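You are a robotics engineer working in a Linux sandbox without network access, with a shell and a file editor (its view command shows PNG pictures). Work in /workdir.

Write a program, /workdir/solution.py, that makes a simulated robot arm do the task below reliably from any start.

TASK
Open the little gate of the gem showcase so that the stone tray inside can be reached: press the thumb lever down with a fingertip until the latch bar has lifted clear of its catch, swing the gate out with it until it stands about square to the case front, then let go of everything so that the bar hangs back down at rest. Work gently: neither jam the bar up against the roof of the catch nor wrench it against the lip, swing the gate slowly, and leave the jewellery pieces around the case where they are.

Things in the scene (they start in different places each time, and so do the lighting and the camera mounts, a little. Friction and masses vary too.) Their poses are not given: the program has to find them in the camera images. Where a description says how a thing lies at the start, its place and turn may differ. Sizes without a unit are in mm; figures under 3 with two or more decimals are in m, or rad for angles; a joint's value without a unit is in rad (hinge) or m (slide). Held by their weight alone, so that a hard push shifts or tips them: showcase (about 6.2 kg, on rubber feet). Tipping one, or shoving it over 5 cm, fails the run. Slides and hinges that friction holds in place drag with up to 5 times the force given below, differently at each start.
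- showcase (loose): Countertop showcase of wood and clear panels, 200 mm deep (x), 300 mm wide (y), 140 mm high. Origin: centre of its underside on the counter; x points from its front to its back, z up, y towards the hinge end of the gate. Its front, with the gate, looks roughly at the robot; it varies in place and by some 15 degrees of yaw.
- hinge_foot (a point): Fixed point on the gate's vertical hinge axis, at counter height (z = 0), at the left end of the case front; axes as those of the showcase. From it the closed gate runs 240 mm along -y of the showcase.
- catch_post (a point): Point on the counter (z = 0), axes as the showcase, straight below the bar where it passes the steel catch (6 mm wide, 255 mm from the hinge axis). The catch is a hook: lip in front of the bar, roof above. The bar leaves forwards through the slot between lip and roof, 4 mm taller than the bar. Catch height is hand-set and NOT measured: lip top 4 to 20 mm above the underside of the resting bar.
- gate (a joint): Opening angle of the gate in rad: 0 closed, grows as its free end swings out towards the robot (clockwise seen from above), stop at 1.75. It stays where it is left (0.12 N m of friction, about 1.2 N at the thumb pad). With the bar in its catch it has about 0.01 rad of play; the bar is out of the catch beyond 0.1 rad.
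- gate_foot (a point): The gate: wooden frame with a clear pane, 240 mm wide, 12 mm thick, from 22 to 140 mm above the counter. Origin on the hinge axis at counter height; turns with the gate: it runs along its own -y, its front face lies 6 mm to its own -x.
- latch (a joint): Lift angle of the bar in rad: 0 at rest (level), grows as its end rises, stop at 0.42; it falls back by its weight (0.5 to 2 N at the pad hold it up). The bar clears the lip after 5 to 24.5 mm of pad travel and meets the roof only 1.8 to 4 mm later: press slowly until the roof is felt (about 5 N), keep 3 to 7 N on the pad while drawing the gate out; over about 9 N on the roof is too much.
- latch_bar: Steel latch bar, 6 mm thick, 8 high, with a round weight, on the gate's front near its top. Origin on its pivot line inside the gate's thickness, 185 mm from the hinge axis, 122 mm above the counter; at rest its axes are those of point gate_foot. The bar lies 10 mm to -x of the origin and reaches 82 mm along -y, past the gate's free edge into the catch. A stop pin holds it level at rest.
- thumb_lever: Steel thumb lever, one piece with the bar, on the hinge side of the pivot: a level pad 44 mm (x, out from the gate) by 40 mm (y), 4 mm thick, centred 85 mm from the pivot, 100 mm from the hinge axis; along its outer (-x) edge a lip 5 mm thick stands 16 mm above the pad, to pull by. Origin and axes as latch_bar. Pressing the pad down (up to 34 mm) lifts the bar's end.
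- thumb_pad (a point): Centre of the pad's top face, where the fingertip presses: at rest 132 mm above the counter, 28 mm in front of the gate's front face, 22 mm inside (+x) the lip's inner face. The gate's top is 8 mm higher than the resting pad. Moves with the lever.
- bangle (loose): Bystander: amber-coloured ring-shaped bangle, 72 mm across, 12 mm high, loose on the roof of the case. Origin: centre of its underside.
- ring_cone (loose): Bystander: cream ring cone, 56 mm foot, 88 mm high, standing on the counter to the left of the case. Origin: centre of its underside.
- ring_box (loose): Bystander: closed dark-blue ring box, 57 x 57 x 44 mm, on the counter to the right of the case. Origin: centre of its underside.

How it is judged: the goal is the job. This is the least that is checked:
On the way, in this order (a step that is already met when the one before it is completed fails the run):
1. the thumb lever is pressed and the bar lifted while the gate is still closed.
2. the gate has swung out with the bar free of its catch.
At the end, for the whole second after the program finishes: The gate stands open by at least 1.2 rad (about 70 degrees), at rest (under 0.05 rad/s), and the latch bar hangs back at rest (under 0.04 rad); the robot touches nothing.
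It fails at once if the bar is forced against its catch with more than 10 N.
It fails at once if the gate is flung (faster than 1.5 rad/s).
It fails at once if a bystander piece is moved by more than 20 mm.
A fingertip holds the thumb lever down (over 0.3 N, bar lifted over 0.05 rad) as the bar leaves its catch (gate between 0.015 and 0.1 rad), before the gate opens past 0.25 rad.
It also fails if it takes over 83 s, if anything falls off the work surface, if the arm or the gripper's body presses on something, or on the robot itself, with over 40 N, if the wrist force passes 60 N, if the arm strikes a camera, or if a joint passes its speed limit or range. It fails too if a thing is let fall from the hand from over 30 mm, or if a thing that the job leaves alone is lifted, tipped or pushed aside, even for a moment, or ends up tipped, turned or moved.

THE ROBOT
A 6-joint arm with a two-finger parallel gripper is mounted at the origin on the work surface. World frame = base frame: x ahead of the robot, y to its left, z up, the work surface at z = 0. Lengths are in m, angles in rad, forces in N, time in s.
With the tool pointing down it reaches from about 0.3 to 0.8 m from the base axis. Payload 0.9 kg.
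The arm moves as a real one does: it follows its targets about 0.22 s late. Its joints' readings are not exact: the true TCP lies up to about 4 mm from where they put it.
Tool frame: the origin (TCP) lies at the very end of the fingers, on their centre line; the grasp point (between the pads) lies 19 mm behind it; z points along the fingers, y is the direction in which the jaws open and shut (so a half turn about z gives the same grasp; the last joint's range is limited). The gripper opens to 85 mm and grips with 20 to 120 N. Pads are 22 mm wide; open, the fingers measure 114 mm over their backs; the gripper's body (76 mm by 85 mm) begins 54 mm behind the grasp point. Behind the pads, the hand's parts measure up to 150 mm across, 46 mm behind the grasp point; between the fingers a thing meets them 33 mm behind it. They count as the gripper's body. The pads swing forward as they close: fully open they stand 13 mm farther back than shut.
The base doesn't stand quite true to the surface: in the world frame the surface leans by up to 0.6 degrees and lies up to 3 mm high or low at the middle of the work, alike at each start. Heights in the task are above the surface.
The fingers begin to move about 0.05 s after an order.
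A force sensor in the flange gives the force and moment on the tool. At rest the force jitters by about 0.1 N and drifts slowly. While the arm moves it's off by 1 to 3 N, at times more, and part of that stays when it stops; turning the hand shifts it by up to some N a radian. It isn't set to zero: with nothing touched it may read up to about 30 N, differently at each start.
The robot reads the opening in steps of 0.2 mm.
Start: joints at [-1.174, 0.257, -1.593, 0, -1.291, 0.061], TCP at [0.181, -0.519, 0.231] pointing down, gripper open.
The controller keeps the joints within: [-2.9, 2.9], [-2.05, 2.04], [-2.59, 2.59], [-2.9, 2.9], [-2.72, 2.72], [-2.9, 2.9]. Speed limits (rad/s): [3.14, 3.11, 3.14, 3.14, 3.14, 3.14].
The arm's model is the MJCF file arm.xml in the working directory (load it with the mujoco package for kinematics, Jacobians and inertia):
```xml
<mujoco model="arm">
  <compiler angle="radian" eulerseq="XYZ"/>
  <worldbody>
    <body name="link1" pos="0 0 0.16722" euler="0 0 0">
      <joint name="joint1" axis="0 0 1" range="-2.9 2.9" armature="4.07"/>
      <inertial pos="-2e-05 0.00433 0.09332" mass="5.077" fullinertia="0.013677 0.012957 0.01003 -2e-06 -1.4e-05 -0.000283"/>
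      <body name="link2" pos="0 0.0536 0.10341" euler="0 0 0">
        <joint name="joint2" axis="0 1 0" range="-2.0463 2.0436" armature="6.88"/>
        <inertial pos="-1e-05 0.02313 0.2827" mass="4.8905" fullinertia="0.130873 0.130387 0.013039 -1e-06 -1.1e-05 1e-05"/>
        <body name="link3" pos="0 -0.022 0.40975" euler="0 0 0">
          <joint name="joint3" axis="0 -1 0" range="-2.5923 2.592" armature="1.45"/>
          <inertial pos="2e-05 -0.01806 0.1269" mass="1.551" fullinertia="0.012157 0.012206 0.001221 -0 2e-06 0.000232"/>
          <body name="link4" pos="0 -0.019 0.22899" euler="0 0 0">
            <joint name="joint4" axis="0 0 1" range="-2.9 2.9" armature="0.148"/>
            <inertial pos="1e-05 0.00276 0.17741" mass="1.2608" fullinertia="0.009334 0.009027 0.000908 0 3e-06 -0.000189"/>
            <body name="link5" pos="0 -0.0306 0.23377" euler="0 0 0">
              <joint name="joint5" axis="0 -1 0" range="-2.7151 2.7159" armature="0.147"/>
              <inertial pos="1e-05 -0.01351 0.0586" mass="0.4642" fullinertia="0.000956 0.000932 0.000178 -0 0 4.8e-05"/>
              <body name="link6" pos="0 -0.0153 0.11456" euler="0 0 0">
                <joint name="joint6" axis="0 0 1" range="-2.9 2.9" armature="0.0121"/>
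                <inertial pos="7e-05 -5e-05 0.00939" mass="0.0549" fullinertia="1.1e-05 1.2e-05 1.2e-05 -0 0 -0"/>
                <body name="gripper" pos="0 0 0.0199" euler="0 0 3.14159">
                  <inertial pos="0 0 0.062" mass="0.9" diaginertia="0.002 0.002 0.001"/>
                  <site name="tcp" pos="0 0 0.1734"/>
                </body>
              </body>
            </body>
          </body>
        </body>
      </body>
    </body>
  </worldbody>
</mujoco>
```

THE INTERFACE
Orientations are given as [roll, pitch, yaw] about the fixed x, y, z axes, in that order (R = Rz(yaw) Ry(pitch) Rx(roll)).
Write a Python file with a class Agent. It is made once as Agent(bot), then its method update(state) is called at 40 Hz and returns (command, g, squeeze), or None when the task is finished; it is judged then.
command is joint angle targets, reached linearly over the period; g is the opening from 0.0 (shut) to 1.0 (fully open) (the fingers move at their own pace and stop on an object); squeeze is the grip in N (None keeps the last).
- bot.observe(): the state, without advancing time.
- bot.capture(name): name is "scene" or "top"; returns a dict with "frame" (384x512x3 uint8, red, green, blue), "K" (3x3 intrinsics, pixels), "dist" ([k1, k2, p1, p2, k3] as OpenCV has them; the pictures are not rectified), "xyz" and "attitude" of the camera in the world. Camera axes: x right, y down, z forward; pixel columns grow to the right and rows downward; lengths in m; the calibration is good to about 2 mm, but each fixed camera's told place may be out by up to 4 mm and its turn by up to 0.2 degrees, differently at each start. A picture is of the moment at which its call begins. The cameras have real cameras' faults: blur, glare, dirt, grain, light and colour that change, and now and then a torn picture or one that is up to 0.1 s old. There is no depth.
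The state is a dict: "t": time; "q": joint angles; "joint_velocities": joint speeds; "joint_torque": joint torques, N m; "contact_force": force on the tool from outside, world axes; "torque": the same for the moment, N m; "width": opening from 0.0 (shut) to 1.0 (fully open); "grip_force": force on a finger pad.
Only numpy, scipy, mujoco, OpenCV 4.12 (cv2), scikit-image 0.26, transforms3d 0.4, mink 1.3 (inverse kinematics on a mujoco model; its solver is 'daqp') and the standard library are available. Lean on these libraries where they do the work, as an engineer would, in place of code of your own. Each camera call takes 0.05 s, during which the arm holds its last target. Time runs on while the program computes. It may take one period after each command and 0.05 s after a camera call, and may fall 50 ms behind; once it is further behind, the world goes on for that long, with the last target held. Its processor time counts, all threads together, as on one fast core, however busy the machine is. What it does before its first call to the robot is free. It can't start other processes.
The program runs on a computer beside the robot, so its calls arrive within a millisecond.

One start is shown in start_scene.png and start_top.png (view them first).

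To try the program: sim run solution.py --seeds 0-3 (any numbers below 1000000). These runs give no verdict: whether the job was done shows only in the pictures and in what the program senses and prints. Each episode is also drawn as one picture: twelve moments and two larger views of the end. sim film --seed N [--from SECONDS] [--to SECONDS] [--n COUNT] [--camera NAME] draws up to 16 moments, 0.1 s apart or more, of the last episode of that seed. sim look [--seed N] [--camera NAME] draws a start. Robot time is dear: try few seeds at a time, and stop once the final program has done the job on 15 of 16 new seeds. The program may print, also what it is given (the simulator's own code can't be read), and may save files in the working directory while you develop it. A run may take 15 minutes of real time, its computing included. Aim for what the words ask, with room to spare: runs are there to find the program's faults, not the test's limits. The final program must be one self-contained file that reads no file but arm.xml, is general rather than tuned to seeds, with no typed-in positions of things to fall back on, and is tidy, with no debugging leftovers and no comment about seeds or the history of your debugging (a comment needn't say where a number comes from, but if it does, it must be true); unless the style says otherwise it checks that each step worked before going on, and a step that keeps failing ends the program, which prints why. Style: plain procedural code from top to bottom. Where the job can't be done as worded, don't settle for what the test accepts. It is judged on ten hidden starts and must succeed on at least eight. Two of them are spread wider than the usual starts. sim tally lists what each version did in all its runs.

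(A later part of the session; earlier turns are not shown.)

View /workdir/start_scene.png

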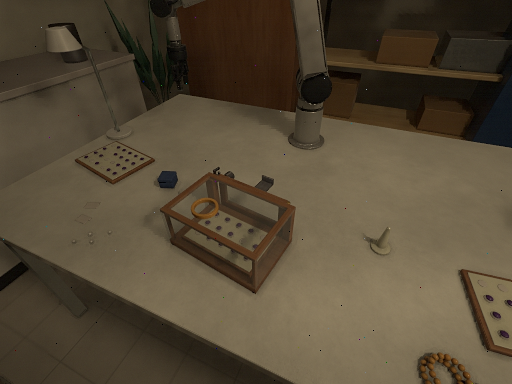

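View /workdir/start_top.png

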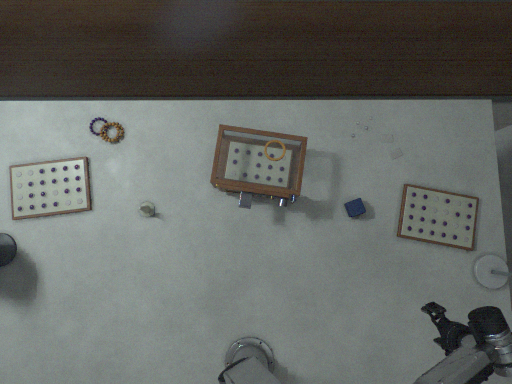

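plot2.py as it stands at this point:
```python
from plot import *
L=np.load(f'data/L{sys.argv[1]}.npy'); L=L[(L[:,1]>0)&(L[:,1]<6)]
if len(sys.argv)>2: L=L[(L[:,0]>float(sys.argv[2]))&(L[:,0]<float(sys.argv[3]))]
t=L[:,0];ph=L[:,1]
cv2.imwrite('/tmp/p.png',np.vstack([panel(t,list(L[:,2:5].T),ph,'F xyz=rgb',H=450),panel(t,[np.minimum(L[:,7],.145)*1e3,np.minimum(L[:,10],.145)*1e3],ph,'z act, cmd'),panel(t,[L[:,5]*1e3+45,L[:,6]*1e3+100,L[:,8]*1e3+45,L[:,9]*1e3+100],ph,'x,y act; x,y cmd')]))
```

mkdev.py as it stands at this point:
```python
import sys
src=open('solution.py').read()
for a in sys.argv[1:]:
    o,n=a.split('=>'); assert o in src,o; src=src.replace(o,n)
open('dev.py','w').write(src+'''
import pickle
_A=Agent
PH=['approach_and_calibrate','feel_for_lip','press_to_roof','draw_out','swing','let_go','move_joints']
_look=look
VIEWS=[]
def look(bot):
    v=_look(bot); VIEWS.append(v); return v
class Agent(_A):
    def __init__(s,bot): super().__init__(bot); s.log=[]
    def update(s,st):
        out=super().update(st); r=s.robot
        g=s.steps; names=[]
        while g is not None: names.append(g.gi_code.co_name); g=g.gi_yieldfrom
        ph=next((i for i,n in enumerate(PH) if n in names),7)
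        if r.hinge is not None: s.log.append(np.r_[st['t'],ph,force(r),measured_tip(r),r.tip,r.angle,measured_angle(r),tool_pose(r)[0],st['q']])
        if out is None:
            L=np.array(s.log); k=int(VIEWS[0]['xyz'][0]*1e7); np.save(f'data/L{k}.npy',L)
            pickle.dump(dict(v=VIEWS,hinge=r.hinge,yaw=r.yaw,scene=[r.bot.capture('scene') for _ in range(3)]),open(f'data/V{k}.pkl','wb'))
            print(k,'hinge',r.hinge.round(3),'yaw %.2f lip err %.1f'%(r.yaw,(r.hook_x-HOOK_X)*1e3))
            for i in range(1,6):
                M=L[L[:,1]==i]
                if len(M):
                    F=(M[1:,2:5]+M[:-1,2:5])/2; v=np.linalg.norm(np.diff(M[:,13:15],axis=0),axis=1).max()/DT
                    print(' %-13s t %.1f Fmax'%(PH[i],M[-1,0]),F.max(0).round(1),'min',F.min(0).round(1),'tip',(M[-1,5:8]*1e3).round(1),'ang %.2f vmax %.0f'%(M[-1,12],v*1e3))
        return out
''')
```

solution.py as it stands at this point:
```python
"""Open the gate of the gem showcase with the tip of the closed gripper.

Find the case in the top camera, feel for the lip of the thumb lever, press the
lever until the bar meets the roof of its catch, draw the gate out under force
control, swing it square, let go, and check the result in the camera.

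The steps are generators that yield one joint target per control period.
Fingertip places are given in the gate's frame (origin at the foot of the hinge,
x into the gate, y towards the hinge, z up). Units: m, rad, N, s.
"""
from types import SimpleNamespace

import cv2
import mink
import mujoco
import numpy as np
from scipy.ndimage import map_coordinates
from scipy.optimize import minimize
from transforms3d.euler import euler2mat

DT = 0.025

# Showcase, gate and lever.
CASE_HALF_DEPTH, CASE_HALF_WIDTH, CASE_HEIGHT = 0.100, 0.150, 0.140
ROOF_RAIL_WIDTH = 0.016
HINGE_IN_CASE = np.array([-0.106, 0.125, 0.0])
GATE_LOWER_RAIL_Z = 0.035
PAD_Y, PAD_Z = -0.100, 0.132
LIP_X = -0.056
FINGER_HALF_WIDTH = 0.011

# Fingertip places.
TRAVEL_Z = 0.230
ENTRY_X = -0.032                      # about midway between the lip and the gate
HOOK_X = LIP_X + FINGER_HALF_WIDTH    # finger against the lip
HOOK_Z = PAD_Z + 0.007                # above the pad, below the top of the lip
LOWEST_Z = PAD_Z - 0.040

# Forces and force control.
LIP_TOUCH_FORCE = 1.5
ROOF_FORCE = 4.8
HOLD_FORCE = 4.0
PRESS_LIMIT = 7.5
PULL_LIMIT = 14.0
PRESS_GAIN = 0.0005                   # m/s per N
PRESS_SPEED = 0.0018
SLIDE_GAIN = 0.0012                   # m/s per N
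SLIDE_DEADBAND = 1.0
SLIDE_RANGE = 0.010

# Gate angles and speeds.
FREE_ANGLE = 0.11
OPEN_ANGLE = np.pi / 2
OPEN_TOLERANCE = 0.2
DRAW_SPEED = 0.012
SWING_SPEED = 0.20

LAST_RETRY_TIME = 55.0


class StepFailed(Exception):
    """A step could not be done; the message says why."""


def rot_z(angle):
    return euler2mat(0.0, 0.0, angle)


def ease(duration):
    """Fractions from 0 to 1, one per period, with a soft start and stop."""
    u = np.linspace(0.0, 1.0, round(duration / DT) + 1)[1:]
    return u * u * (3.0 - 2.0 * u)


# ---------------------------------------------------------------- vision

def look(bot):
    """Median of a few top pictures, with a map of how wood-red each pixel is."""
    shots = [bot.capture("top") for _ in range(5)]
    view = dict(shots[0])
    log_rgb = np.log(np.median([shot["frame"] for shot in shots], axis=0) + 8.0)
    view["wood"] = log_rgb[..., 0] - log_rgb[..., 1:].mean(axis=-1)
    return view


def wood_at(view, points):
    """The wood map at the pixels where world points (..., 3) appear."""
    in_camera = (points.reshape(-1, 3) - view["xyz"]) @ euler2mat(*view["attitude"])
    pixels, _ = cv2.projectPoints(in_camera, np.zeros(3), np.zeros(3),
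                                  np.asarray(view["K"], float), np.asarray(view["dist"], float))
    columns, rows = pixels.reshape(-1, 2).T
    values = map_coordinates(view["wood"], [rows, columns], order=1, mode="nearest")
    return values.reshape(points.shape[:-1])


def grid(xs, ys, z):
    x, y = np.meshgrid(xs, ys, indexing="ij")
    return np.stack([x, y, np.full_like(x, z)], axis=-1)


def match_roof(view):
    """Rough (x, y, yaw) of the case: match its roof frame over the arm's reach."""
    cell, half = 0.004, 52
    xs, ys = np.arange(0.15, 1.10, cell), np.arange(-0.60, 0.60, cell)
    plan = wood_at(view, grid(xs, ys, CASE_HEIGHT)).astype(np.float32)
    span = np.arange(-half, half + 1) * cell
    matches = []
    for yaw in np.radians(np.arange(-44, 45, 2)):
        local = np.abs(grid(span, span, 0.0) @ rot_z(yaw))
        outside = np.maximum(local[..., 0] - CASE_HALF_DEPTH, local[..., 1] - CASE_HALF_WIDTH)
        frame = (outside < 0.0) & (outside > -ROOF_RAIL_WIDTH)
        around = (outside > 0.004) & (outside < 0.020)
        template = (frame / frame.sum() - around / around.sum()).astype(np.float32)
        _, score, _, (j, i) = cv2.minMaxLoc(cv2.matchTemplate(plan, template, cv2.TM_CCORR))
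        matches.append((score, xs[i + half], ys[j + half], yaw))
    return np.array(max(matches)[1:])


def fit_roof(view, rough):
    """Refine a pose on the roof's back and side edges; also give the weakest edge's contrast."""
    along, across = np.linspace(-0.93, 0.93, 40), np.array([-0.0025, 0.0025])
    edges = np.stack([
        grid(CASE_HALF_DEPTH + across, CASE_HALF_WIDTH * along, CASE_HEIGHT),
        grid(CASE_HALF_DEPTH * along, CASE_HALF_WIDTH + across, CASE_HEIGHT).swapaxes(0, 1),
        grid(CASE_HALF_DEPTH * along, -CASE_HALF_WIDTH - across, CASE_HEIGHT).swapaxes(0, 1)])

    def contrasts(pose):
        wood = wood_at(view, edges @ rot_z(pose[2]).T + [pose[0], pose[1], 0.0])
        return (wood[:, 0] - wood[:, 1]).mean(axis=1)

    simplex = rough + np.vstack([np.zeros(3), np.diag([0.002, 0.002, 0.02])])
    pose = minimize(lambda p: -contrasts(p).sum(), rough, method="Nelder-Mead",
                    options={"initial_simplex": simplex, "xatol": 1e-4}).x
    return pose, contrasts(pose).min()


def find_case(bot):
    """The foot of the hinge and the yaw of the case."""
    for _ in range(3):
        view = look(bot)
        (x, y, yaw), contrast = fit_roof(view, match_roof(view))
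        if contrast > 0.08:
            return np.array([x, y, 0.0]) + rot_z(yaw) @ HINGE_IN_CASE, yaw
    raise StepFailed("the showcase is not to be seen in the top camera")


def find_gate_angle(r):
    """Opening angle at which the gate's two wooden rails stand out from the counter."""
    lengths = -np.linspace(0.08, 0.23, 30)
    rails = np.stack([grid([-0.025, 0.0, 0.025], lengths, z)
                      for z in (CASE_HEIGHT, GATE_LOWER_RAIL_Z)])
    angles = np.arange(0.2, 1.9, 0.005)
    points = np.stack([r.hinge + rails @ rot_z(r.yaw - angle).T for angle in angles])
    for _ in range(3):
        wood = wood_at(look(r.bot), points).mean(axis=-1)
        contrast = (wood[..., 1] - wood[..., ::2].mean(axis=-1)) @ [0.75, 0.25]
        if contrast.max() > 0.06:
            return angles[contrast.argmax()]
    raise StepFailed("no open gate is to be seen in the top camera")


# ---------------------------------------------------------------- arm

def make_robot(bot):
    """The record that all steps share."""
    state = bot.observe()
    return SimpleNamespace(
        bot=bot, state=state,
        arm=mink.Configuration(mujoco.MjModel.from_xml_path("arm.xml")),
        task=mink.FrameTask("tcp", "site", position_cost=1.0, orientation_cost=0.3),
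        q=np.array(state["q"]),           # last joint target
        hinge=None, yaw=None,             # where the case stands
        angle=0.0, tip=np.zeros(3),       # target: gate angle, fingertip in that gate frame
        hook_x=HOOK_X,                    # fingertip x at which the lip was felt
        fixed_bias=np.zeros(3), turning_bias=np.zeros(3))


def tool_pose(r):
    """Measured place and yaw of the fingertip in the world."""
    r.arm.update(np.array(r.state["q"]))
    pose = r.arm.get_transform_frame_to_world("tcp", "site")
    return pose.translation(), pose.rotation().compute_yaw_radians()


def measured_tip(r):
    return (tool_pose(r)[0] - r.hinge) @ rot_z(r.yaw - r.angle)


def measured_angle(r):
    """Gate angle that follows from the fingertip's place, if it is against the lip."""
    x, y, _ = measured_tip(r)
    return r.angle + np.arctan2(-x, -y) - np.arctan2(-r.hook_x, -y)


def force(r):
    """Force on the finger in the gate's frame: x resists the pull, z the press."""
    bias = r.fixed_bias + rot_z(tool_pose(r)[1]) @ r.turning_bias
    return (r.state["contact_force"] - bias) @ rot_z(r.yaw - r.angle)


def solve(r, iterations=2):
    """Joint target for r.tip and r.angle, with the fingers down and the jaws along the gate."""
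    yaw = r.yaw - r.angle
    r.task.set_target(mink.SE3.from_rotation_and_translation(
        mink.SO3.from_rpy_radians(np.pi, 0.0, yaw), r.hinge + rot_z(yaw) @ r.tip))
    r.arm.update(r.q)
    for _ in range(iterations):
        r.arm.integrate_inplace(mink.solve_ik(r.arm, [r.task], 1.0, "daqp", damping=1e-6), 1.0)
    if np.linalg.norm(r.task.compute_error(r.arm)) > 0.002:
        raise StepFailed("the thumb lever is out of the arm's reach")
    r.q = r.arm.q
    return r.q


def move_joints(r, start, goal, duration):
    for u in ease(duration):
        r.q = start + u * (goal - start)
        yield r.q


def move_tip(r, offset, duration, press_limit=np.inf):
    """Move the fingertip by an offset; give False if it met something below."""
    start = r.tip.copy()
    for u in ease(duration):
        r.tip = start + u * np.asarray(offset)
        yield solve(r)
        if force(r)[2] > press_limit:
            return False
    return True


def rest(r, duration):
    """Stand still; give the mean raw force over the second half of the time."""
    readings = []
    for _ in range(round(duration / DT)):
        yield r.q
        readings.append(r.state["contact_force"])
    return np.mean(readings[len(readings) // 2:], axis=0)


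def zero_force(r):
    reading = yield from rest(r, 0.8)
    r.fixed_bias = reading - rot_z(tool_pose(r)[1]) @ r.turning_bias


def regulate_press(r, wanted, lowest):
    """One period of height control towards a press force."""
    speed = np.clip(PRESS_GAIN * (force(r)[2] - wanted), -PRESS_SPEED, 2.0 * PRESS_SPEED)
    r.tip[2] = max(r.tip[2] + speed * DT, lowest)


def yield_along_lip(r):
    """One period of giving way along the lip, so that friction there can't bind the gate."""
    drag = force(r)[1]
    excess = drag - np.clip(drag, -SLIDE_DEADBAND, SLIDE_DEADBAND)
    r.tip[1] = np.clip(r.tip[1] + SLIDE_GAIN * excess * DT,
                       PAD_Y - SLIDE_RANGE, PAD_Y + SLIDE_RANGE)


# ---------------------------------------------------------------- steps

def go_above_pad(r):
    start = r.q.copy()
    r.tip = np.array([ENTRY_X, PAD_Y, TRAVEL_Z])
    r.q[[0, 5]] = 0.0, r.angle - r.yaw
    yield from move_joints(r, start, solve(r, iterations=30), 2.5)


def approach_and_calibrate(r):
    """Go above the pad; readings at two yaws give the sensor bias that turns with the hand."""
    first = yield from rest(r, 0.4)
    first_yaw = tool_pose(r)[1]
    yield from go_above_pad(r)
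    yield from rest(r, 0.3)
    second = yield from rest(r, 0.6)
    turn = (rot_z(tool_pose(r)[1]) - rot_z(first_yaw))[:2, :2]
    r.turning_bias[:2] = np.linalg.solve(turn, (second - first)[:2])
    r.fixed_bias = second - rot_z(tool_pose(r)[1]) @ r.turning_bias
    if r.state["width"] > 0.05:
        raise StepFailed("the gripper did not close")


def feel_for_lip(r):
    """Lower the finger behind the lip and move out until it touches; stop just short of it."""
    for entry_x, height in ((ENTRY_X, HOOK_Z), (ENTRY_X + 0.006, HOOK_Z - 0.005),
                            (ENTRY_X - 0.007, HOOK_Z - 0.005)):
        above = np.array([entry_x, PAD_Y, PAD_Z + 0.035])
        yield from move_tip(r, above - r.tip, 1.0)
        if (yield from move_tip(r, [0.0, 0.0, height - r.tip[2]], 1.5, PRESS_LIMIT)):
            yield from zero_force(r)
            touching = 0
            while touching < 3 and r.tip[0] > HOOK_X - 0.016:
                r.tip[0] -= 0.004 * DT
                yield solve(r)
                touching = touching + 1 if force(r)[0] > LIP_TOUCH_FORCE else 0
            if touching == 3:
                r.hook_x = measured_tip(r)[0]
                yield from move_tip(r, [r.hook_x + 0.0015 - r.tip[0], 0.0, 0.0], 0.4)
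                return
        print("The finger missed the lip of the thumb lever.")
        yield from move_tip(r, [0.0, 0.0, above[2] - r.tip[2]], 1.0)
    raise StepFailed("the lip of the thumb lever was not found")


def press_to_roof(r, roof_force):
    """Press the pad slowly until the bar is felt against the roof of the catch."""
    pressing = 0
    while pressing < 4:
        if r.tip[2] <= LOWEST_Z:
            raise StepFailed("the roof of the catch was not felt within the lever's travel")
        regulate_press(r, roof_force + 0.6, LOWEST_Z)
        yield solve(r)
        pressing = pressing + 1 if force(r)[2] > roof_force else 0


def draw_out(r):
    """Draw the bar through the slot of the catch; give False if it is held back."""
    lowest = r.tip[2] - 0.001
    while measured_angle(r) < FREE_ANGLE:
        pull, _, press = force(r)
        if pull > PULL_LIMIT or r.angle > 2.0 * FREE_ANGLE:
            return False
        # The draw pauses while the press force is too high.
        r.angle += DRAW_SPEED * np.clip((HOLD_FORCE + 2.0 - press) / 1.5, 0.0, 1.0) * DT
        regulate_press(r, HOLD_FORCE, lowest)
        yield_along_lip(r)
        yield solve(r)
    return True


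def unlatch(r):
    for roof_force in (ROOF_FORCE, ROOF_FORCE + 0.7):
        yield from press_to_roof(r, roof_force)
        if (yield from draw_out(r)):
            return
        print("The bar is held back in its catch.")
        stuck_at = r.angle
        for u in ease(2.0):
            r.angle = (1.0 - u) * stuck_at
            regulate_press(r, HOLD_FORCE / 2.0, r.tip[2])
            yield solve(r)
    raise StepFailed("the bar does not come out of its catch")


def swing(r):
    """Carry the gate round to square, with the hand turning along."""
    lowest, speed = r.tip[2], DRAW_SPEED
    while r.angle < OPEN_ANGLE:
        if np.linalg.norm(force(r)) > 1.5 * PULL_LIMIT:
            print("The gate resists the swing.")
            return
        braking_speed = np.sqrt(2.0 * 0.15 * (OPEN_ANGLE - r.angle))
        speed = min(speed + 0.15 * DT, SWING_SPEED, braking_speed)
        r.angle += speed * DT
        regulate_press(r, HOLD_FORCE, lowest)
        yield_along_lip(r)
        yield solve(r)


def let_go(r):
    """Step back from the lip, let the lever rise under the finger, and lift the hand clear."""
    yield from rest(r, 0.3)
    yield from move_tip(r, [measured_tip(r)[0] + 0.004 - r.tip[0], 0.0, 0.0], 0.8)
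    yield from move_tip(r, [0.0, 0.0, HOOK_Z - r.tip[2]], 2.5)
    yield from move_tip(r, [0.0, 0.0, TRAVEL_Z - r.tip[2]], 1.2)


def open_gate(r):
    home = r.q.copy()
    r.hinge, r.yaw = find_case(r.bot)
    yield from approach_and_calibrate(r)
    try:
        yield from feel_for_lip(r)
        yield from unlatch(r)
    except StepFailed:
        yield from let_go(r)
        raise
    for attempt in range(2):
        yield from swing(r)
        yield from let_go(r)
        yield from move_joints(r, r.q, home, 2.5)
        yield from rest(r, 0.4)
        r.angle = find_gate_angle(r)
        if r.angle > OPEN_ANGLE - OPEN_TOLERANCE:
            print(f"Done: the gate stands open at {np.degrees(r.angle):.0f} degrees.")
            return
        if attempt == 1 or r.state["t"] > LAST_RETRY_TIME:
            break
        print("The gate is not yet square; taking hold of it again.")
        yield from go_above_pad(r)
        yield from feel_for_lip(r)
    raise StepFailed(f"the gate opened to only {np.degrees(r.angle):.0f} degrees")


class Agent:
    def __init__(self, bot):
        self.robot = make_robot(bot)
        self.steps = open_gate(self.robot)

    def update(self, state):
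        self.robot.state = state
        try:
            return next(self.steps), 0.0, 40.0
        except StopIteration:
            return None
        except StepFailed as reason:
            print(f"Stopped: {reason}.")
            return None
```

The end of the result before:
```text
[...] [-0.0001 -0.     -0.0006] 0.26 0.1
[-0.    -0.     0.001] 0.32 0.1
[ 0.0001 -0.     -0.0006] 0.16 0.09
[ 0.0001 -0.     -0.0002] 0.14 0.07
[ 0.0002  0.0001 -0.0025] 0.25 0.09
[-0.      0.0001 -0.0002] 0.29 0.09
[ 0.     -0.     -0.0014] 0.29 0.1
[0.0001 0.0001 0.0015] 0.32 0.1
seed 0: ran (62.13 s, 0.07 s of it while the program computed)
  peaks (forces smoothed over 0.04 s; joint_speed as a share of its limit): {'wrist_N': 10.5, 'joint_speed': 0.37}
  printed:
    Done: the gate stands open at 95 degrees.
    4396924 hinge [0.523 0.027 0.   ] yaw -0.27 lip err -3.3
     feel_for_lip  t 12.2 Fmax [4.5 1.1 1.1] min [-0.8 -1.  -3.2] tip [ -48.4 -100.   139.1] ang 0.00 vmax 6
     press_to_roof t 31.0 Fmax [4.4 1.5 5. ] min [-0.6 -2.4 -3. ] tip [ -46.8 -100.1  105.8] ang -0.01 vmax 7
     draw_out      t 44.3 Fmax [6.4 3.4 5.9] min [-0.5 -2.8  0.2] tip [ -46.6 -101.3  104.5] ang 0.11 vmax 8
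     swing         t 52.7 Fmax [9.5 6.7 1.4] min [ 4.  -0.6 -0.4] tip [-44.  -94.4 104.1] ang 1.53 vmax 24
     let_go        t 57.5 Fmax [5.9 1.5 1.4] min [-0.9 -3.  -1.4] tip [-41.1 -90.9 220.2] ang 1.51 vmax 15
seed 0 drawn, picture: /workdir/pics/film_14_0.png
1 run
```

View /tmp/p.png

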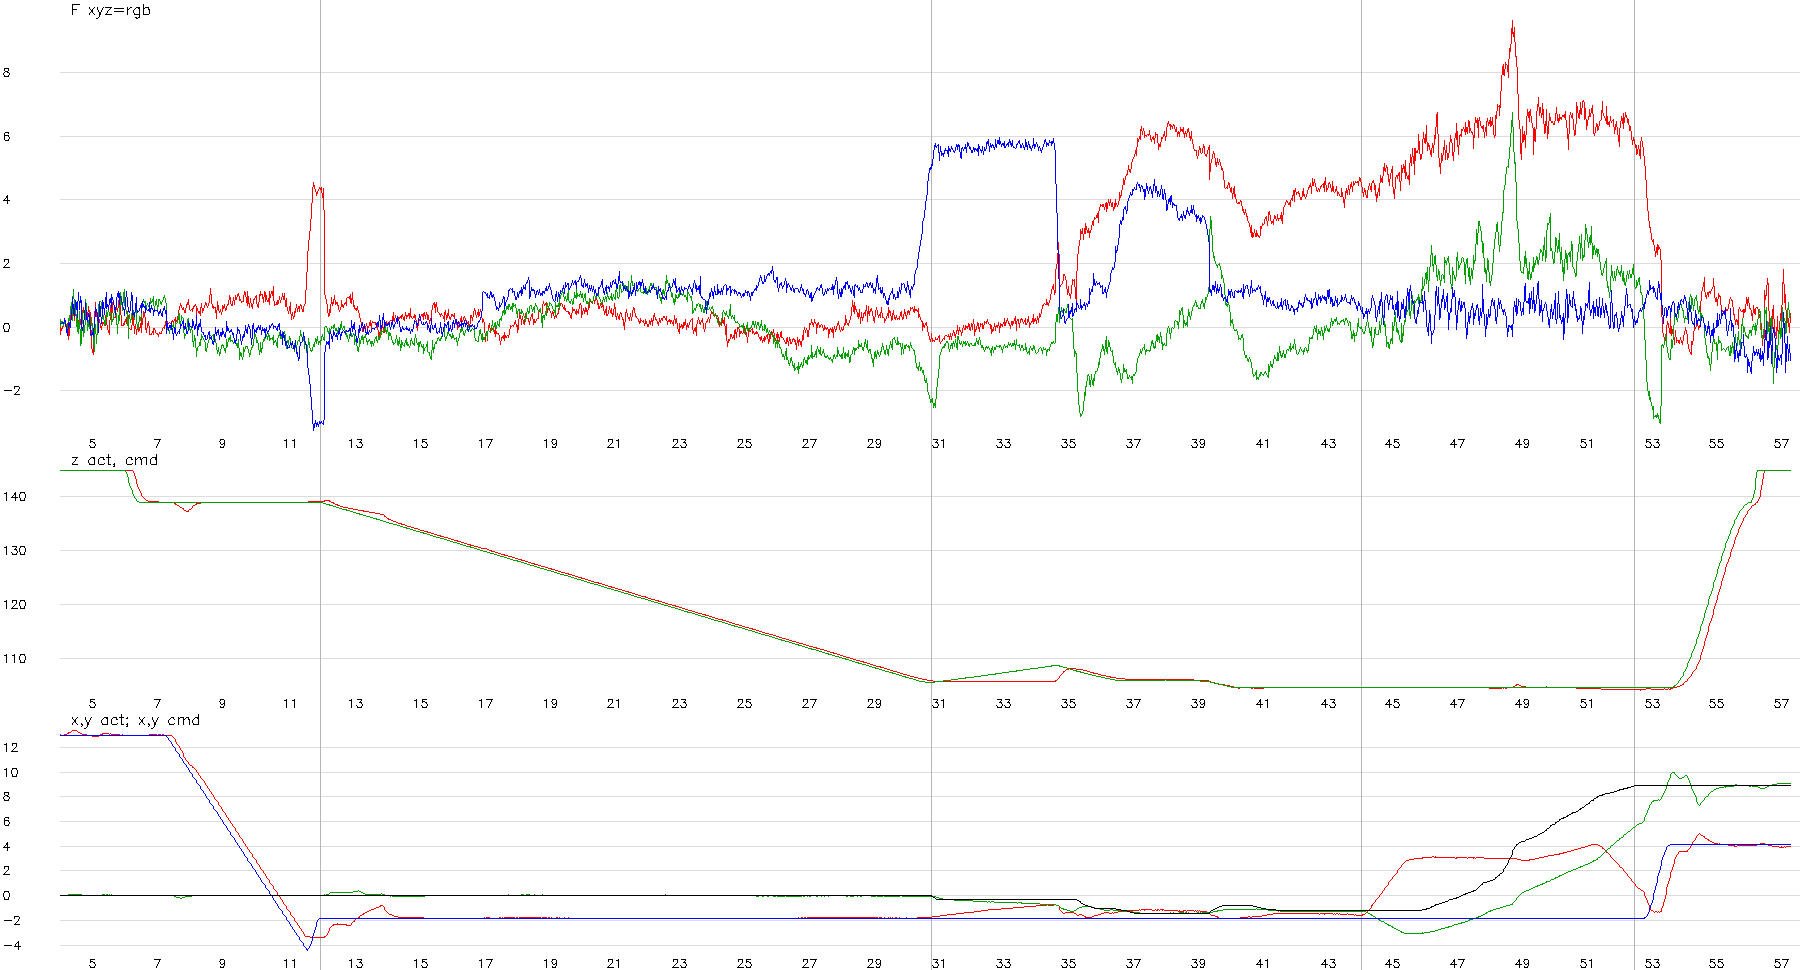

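```bash
cd /workdir; python - <<'E'
s=open('solution.py').read()
def rep(o,n):
    global s
    assert s.count(o)==1,o; s=s.replace(o,n)
rep("FINGER_HALF_WIDTH = 0.011\n","""GATE_PLAY = 0.01

# Hand.
FINGER_HALF_WIDTH = 0.011
WRIST_TO_TIP = 0.308
""")
rep("""ROOF_FORCE = 4.8
HOLD_FORCE = 4.0
PRESS_LIMIT = 7.5
PULL_LIMIT = 14.0
""","""ROOF_FORCE = 4.1                      # the arm's lag adds most of a newton to this
HOLD_FORCE_LOW, HOLD_FORCE_HIGH = 4.0, 6.3
PRESS_LIMIT = 7.5
PULL_LIMIT = 12.5
SWING_LIMIT = 22.0
""")
rep("        hook_x=HOOK_X,                    # fingertip x at which the lip was felt\n","")
rep("np.arctan2(-r.hook_x, -y)","np.arctan2(-HOOK_X, -y)")
rep('''def solve(r, iterations=2):
    """Joint target for r.tip and r.angle, with the fingers down and the jaws along the gate."""
    yaw = r.yaw - r.angle
    r.task.set_target(mink.SE3.from_rotation_and_translation(
        mink.SO3.from_rpy_radians(np.pi, 0.0, yaw), r.hinge + rot_z(yaw) @ r.tip))
''','''def solve(r, iterations=2):
    """Joint target for r.tip and r.angle, with the fingers down and the jaws along the gate.

    Shoulder and elbow stick and then jump when they reverse, which would upset the
    press on the lever. So the hand starts with a slight outward lean, and the wrist
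    takes this out as the gate comes to FREE_ANGLE, while those two stand still.
    """
    place = r.hinge + rot_z(r.yaw - r.angle) @ r.tip
    upright_place = r.hinge + rot_z(r.yaw - max(r.angle, FREE_ANGLE)) @ r.tip
    reach = np.hypot(*place[:2])
    lean = (reach - np.hypot(*upright_place[:2])) / WRIST_TO_TIP
    turn = (mink.SO3.exp(lean * np.array([place[1], -place[0], 0.0]) / reach)
            @ mink.SO3.from_rpy_radians(np.pi, 0.0, r.yaw - r.angle))
    r.task.set_target(mink.SE3.from_rotation_and_translation(turn, place))
''')
rep('''def regulate_press(r, wanted, lowest):
    """One period of height control towards a press force."""
    speed = np.clip(PRESS_GAIN * (force(r)[2] - wanted), -PRESS_SPEED, 2.0 * PRESS_SPEED)
''','''def regulate_press(r, low, high, lowest):
    """One period of height control that brings the press force between low and high."""
    press = force(r)[2]
    excess = press - np.clip(press, low, high)
    speed = np.clip(PRESS_GAIN * excess, -PRESS_SPEED, 2.0 * PRESS_SPEED)
''')
rep('''    """Lower the finger behind the lip and move out until it touches; stop just short of it."""''',
'''    """Lower the finger behind the lip, touch the lip, and correct the hinge's place by it."""''')
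rep('''                r.hook_x = measured_tip(r)[0]
                yield from move_tip(r, [r.hook_x + 0.0015 - r.tip[0], 0.0, 0.0], 0.4)
''','''                shift = np.array([measured_tip(r)[0] - (HOOK_X + GATE_PLAY * PAD_Y), 0.0, 0.0])
                r.hinge = r.hinge + rot_z(r.yaw - r.angle) @ shift
                r.tip -= shift
                yield from move_tip(r, [HOOK_X + 0.0005 - r.tip[0], 0.0, 0.0], 0.4)
''')
rep("regulate_press(r, roof_force + 0.6, LOWEST_Z)","regulate_press(r, roof_force + 0.6, HOLD_FORCE_HIGH, LOWEST_Z)")
rep('''        # The draw pauses while the press force is too high.
        r.angle += DRAW_SPEED * np.clip((HOLD_FORCE + 2.0 - press) / 1.5, 0.0, 1.0) * DT
        regulate_press(r, HOLD_FORCE, lowest)
        yield_along_lip(r)
''','''        # Once the bar is past the roof the force falls and the finger settles at `lowest`.
        bar_is_up = press > HOLD_FORCE_LOW - 1.0 or r.tip[2] <= lowest
        if bar_is_up and press < HOLD_FORCE_HIGH:
            r.angle += DRAW_SPEED * DT
        regulate_press(r, HOLD_FORCE_LOW, HOLD_FORCE_HIGH, lowest)
''')
rep("            regulate_press(r, HOLD_FORCE / 2.0, r.tip[2])\n","            regulate_press(r, 0.0, HOLD_FORCE_HIGH, LOWEST_Z)\n")
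rep("1.5 * PULL_LIMIT","SWING_LIMIT")
rep("        regulate_press(r, HOLD_FORCE, lowest)\n","        regulate_press(r, HOLD_FORCE_LOW, HOLD_FORCE_HIGH, lowest)\n")
open('solution.py','w').write(s)
s=open('mkdev.py').read()
rep("(r.hook_x-HOOK_X)*1e3","((r.hinge-s.h0)@rot_z(r.yaw))[0]*1e3")
rep("        if out is None:","        if len(s.log)==1: s.h0=r.hinge.copy()\n        if out is None:")
open('mkdev.py','w').write(s)
E
python mkdev.py; sim run dev.py --seeds 0-2; python plot2.py 4396924; cp /tmp/p.png /tmp/p0.png;  python plot2.py 4239037
```

View /tmp/p0.png

View /tmp/p.png

```text
seed 0: ran (59.8 s, 0.07 s of it while the program computed)
  peaks (forces smoothed over 0.04 s; joint_speed as a share of its limit): {'wrist_N': 10.61, 'joint_speed': 0.37}
  printed:
    Done: the gate stands open at 92 degrees.
    4396924 hinge [0.521 0.028 0.   ] yaw -0.27 lip err -2.2
     feel_for_lip  t 12.2 Fmax [4.6 1.1 1. ] min [-0.8 -1.4 -3. ] tip [-46.3 -99.9 139.1] ang 0.01 vmax 6
     press_to_roof t 31.5 Fmax [4.5 1.5 4.4] min [-0.5 -2.2 -2.9] tip [-44.5 -99.9 106. ] ang -0.00 vmax 8
     draw_out      t 41.9 Fmax [5.8 1.4 5.8] min [-0.2 -2.8  0.7] tip [ -44.  -100.1  104.7] ang 0.11 vmax 10
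     swing         t 50.4 Fmax [9.8 7.  1.5] min [ 2.9 -2.5 -0.6] tip [-41.8 -92.7 104.6] ang 1.54 vmax 24
     let_go        t 55.2 Fmax [7.  3.5 1. ] min [-0.8 -1.5 -1.3] tip [-38.4 -89.7 220.2] ang 1.51 vmax 13
seed 1: ran (52.5 s, 0.07 s of it while the program computed)
  peaks (forces smoothed over 0.04 s; joint_speed as a share of its limit): {'wrist_N': 12.51, 'joint_speed': 0.37}
  printed:
    Done: the gate stands open at 91 degrees.
    4239037 hinge [0.612 0.143 0.   ] yaw -0.13 lip err 7.4
     feel_for_lip  t 9.8 Fmax [5.2 0.6 1.7] min [-1.  -1.3 -3.4] tip [ -46.1 -100.1  139.2] ang 0.01 vmax 19
     press_to_roof t 24.0 Fmax [5.  1.2 4.2] min [-1.3 -1.4 -3.7] tip [ -44.5 -100.   114.3] ang -0.00 vmax 8
     draw_out      t 34.6 Fmax [7.2 0.6 5.3] min [-1.7 -3.6  0.2] tip [ -43.5 -100.8  112.4] ang 0.11 vmax 7
     swing         t 43.1 Fmax [10.9  6.5  1.6] min [ 6.2  0.3 -0.2] tip [-38.9 -92.7 110.1] ang 1.52 vmax 24
     let_go        t 47.9 Fmax [10.3  6.6  0.8] min [-0.8 -1.1 -1.8] tip [-35.6 -89.8 220.2] ang 1.48 vmax 17
seed 2: ran (57.41 s, 0.08 s of it while the program computed)
  peaks (forces smoothed over 0.04 s; joint_speed as a share of its limit): {'wrist_N': 10.6, 'joint_speed': 0.32}
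  printed:
    Done: the gate stands open at 90 degrees.
    4334436 hinge [0.515 0.091 0.   ] yaw 0.11 lip err -3.5
     feel_for_lip  t 12.5 Fmax [4.9 1.3 1. ] min [-1.  -0.7 -3.5] tip [ -46.1 -100.   139.1] ang 0.01 vmax 6
     press_to_roof t 29.1 Fmax [4.6 1.8 4.5] min [-1.2 -2.2 -3.6] tip [ -44.4 -100.   110.6] ang -0.00 vmax 5
     draw_out      t 39.6 Fmax [7.2 1.  5.5] min [-1.4 -3.   0. ] tip [ -43.4 -101.4  108.7] ang 0.11 vmax 8
     swing         t 48.0 Fmax [10.   5.8  2. ] min [ 5.6 -0.2 -0.2] tip [ -40.9 -100.5  106.7] ang 1.54 vmax 23
     let_go        t 52.8 Fmax [7.4 1.4 0.8] min [-0.5 -1.4 -2.2] tip [-37.6 -95.7 220.2] ang 1.51 vmax 16
seed 0 drawn, picture: /workdir/pics/film_17_0.png
seed 1 drawn, picture: /workdir/pics/film_17_1.png
seed 2 drawn, picture: /workdir/pics/film_17_2.png
3 run
```

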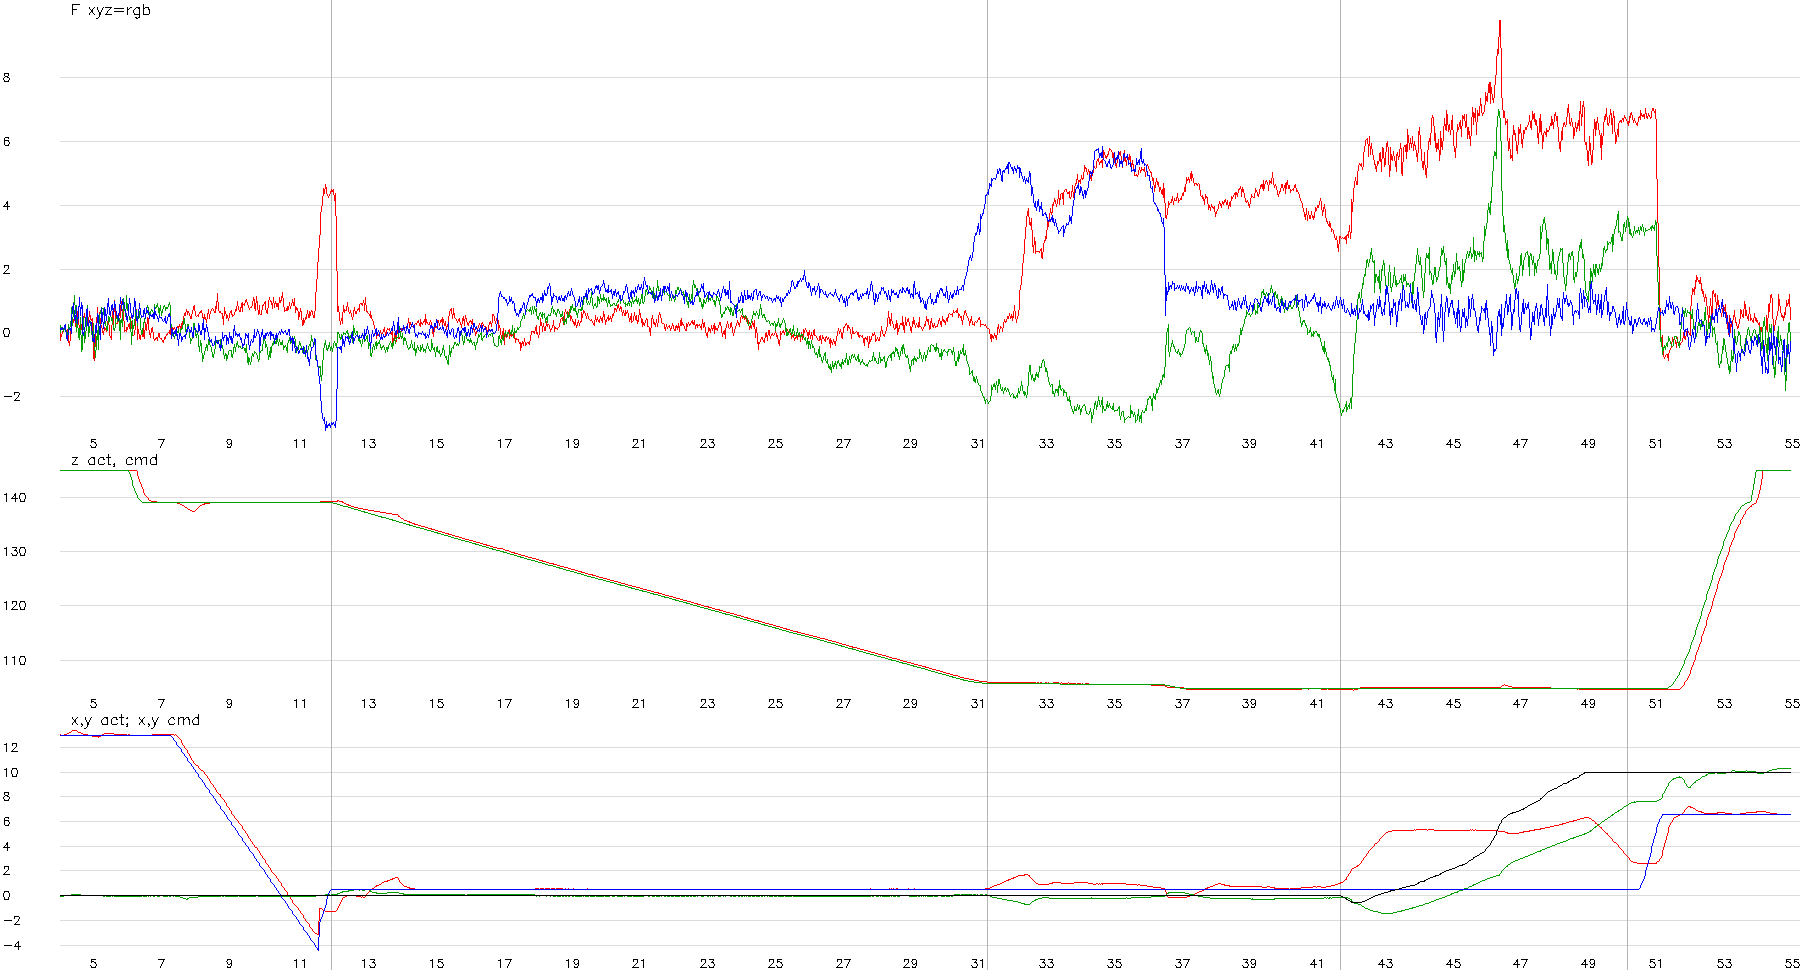

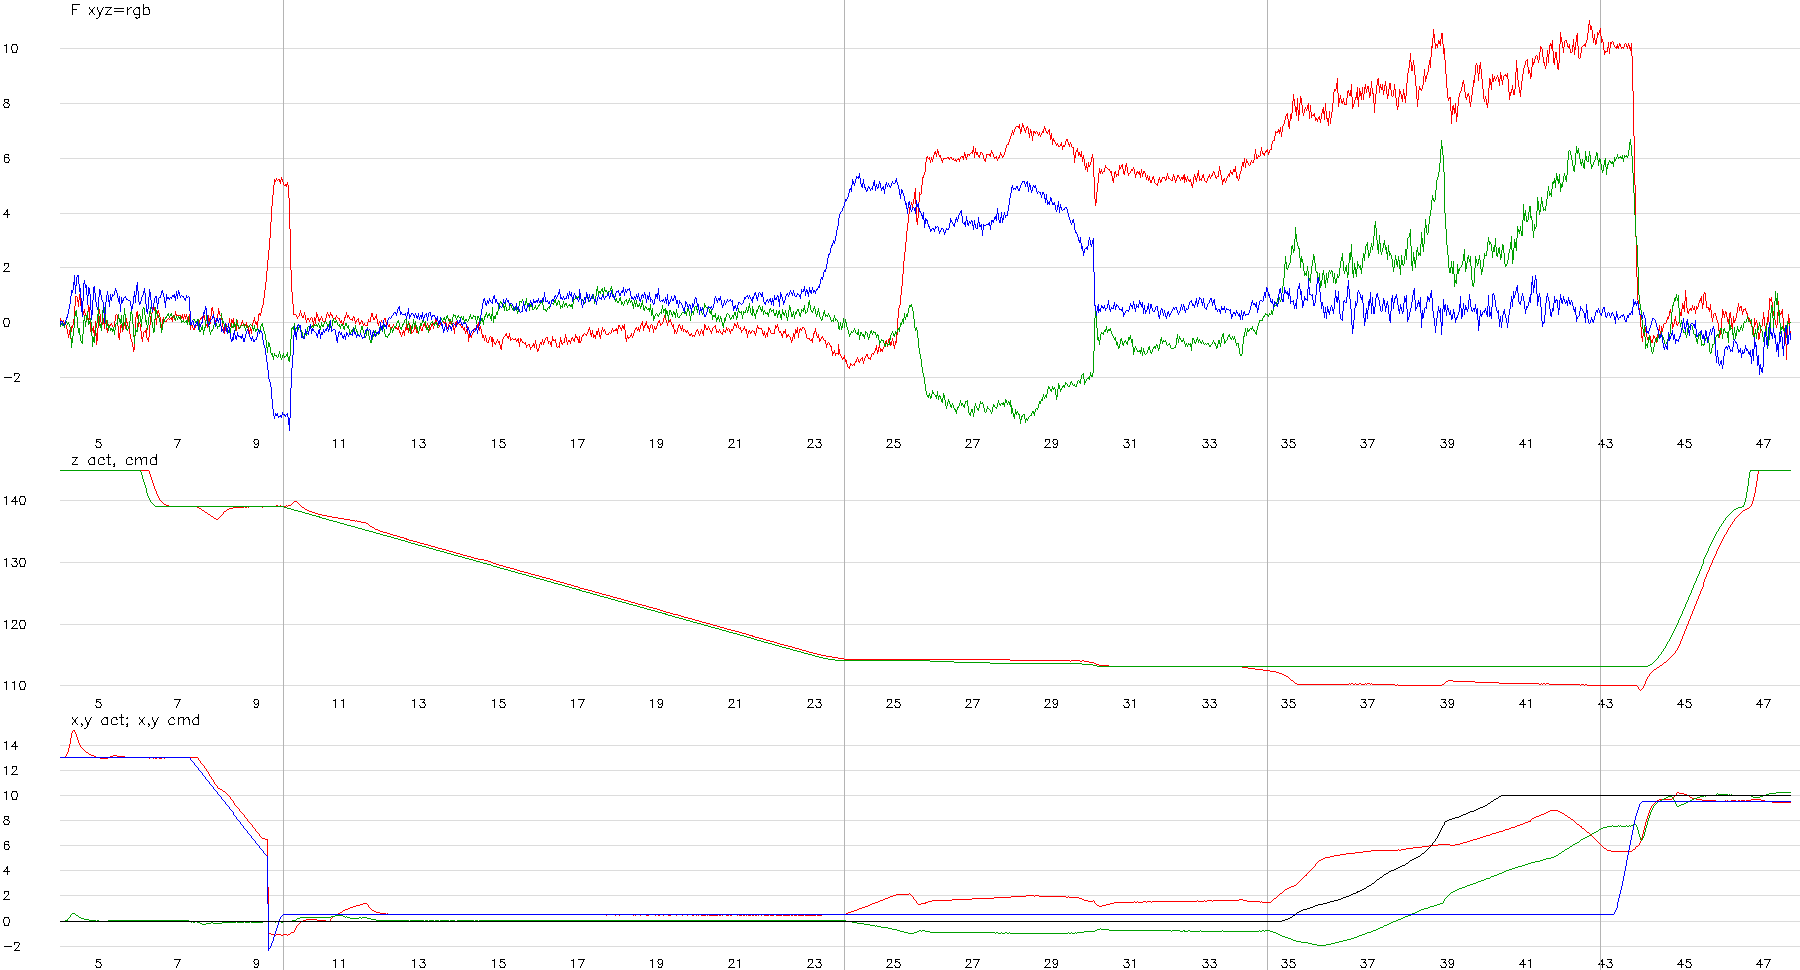

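```bash
cd /workdir; python - <<'E'
s=open('solution.py').read()
def rep(o,n):
    global s
    assert s.count(o)==1,o; s=s.replace(o,n)
rep("ENTRY_X = -0.032 ","ENTRY_X = -0.030 ")
rep("SLIDE_RANGE = 0.010","SLIDE_RANGE = 0.014")
rep("also give the weakest edge's contrast","also give their mean contrast")
rep("contrasts(pose).min()","contrasts(pose).mean()")
rep("contrast > 0.08","contrast > 0.10")
rep('''def find_gate_angle(r):
    """Opening angle at which the gate's two wooden rails stand out from the counter."""
''','''def find_gate_angle(bot):
    """Opening angle at which the gate's two wooden rails stand out from the counter."""
    hinge, yaw = find_case(bot)
''')
rep("r.hinge + rails @ rot_z(r.yaw - angle).T","hinge + rails @ rot_z(yaw - angle).T")
rep("look(r.bot)","look(bot)")
rep("find_gate_angle(r)","find_gate_angle(r.bot)")
rep('''def swing(r):''','''def hook_open_gate(r):
    """Put the finger back behind the lip of a gate that already stands partly open."""
    yield from go_above_pad(r)
    if not (yield from move_tip(r, [0.0, 0.0, PAD_Z + 0.003 - r.tip[2]], 2.5, PRESS_LIMIT)):
        yield from let_go(r)
        raise StepFailed("the finger met something on its way down to the thumb lever")
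    yield from move_tip(r, [HOOK_X - r.tip[0], 0.0, 0.0], 2.0)


def swing(r):''')
rep('''        yield from go_above_pad(r)
        yield from feel_for_lip(r)
''','''        yield from hook_open_gate(r)
''')
rep("LAST_RETRY_TIME = 55.0","LAST_RETRY_TIME = 60.0")
open('solution.py','w').write(s)
E
# fault 1: first press stops short of the roof (bar pulled against the lip)
python mkdev.py "in (ROOF_FORCE, ROOF_FORCE + 0.7)=>in (0.7, ROOF_FORCE + 0.7)" "regulate_press(r, roof_force + 0.6,=>regulate_press(r, max(roof_force,4.1) + 0.6,"; sim run dev.py --seeds 1; python plot2.py 4239037; cp /tmp/p.png /tmp/p0.png
# fault 2: first swing is cut short; afterwards feel the pad's height again to see that the lever had come back to rest
python mkdev.py "if np.linalg.norm(force(r)) > SWING_LIMIT:=>if 0.8<r.angle<0.81 and not hasattr(r,'cut') and not setattr(r,'cut',1):" "    yield from move_tip(r, [HOOK_X - r.tip[0], 0.0, 0.0], 2.0)=>    yield from zero_force(r)
    for _ in range(160):
        r.tip[2]-=.0018*DT
        yield solve(r)
    yield from move_tip(r, [HOOK_X - r.tip[0], 0.0, 0.0], 2.0)"; sim run dev.py --seeds 3
python - <<'E'
import numpy as np
L=np.load('/workdir/data/L4477520.npy')
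for ph in (2,7):
    M=L[(L[:,1]==ph)&(abs(np.gradient(L[:,10])/.025+.0018)<.0002)]
    print([(z,round(M[abs(M[:,7]*1e3-z)<.5,4].mean(),1)) for z in range(135,126,-1)])
E
```

View /tmp/p0.png

```text
seed 1: ran (59.18 s, 0.07 s of it while the program computed)
  peaks (forces smoothed over 0.04 s; joint_speed as a share of its limit): {'wrist_N': 15.17, 'joint_speed': 0.37}
  printed:
    The bar is held back in its catch.
    Done: the gate stands open at 91 degrees.
    4239037 hinge [0.612 0.143 0.   ] yaw -0.13 lip err 7.4
     feel_for_lip  t 10.3 Fmax [5.  0.6 1.7] min [-1.  -1.3 -3.6] tip [ -46.1 -100.1  139.2] ang 0.01 vmax 19
     press_to_roof t 30.3 Fmax [4.9 1.6 5.1] min [-1.4 -1.3 -3.8] tip [ -44.4 -100.1  114.3] ang -0.00 vmax 58
     draw_out      t 41.0 Fmax [12.4  0.8  5.6] min [-1.5 -8.7 -2.2] tip [ -43.7 -100.5  112.5] ang 0.11 vmax 109
     swing         t 49.5 Fmax [11.6  6.7  1.8] min [ 5.9 -0.6 -0.3] tip [-40.1 -91.6 109.5] ang 1.53 vmax 24
     let_go        t 54.3 Fmax [8.1 1.2 1.7] min [-0.8 -1.4 -1.7] tip [-36.6 -86.8 220.2] ang 1.49 vmax 19
seed 1 drawn, picture: /workdir/pics/film_18_1.png
1 run
seed 3: ran (73.46 s, 0.11 s of it while the program computed)
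  peaks (forces smoothed over 0.04 s; joint_speed as a share of its limit): {'wrist_N': 9.76, 'joint_speed': 0.32}
  printed:
    The gate resists the swing.
    The gate is not yet square; taking hold of it again.
    Done: the gate stands open at 89 degrees.
    4477520 hinge [0.477 0.154 0.   ] yaw 0.26 lip err -0.8
     feel_for_lip  t 12.2 Fmax [5.  1.2 1.5] min [-0.6 -0.7 -4.4] tip [ -46.1 -100.   139.2] ang 0.01 vmax 6
     press_to_roof t 23.4 Fmax [5.  2.1 4.3] min [-0.5 -0.7 -4.6] tip [-44.5 -99.9 119.8] ang -0.00 vmax 6
     draw_out      t 34.6 Fmax [7.8 2.7 5.3] min [-0.8 -0.4  0.4] tip [ -42.9 -101.6  117.7] ang 0.11 vmax 8
     swing         t 63.7 Fmax [9.  5.3 2.5] min [ 1.4 -4.1 -0.3] tip [-43.5 -99.5 127.8] ang 1.56 vmax 189
     let_go        t 68.5 Fmax [6.6 2.2 1.2] min [-1.3 -1.5 -1.8] tip [-40.1 -97.  220.2] ang 1.53 vmax 3408
seed 3 drawn, picture: /workdir/pics/film_19_3.png
1 run
[(135, np.float64(-0.7)), (134, np.float64(-0.6)), (133, np.float64(-0.4)), (132, np.float64(-0.2)), (131, np.float64(0.3)), (130, np.float64(1.0)), (129, np.float64(1.1)), (128, np.float64(1.0)), (127, np.float64(1.0))]
[(135, np.float64(-0.0)), (134, np.float64(-0.1)), (133, np.float64(-0.0)), (132, np.float64(0.3)), (131, np.float64(1.1)), (130, np.float64(1.3)), (129, np.float64(1.2)), (128, np.float64(1.0)), (127, np.float64(nan))]
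<stdin>:5: RuntimeWarning: Mean of empty slice.
numpy/_core/_methods.py:144: RuntimeWarning: invalid value encountered in scalar divide
  ret = ret.dtype.type(ret / rcount)
```

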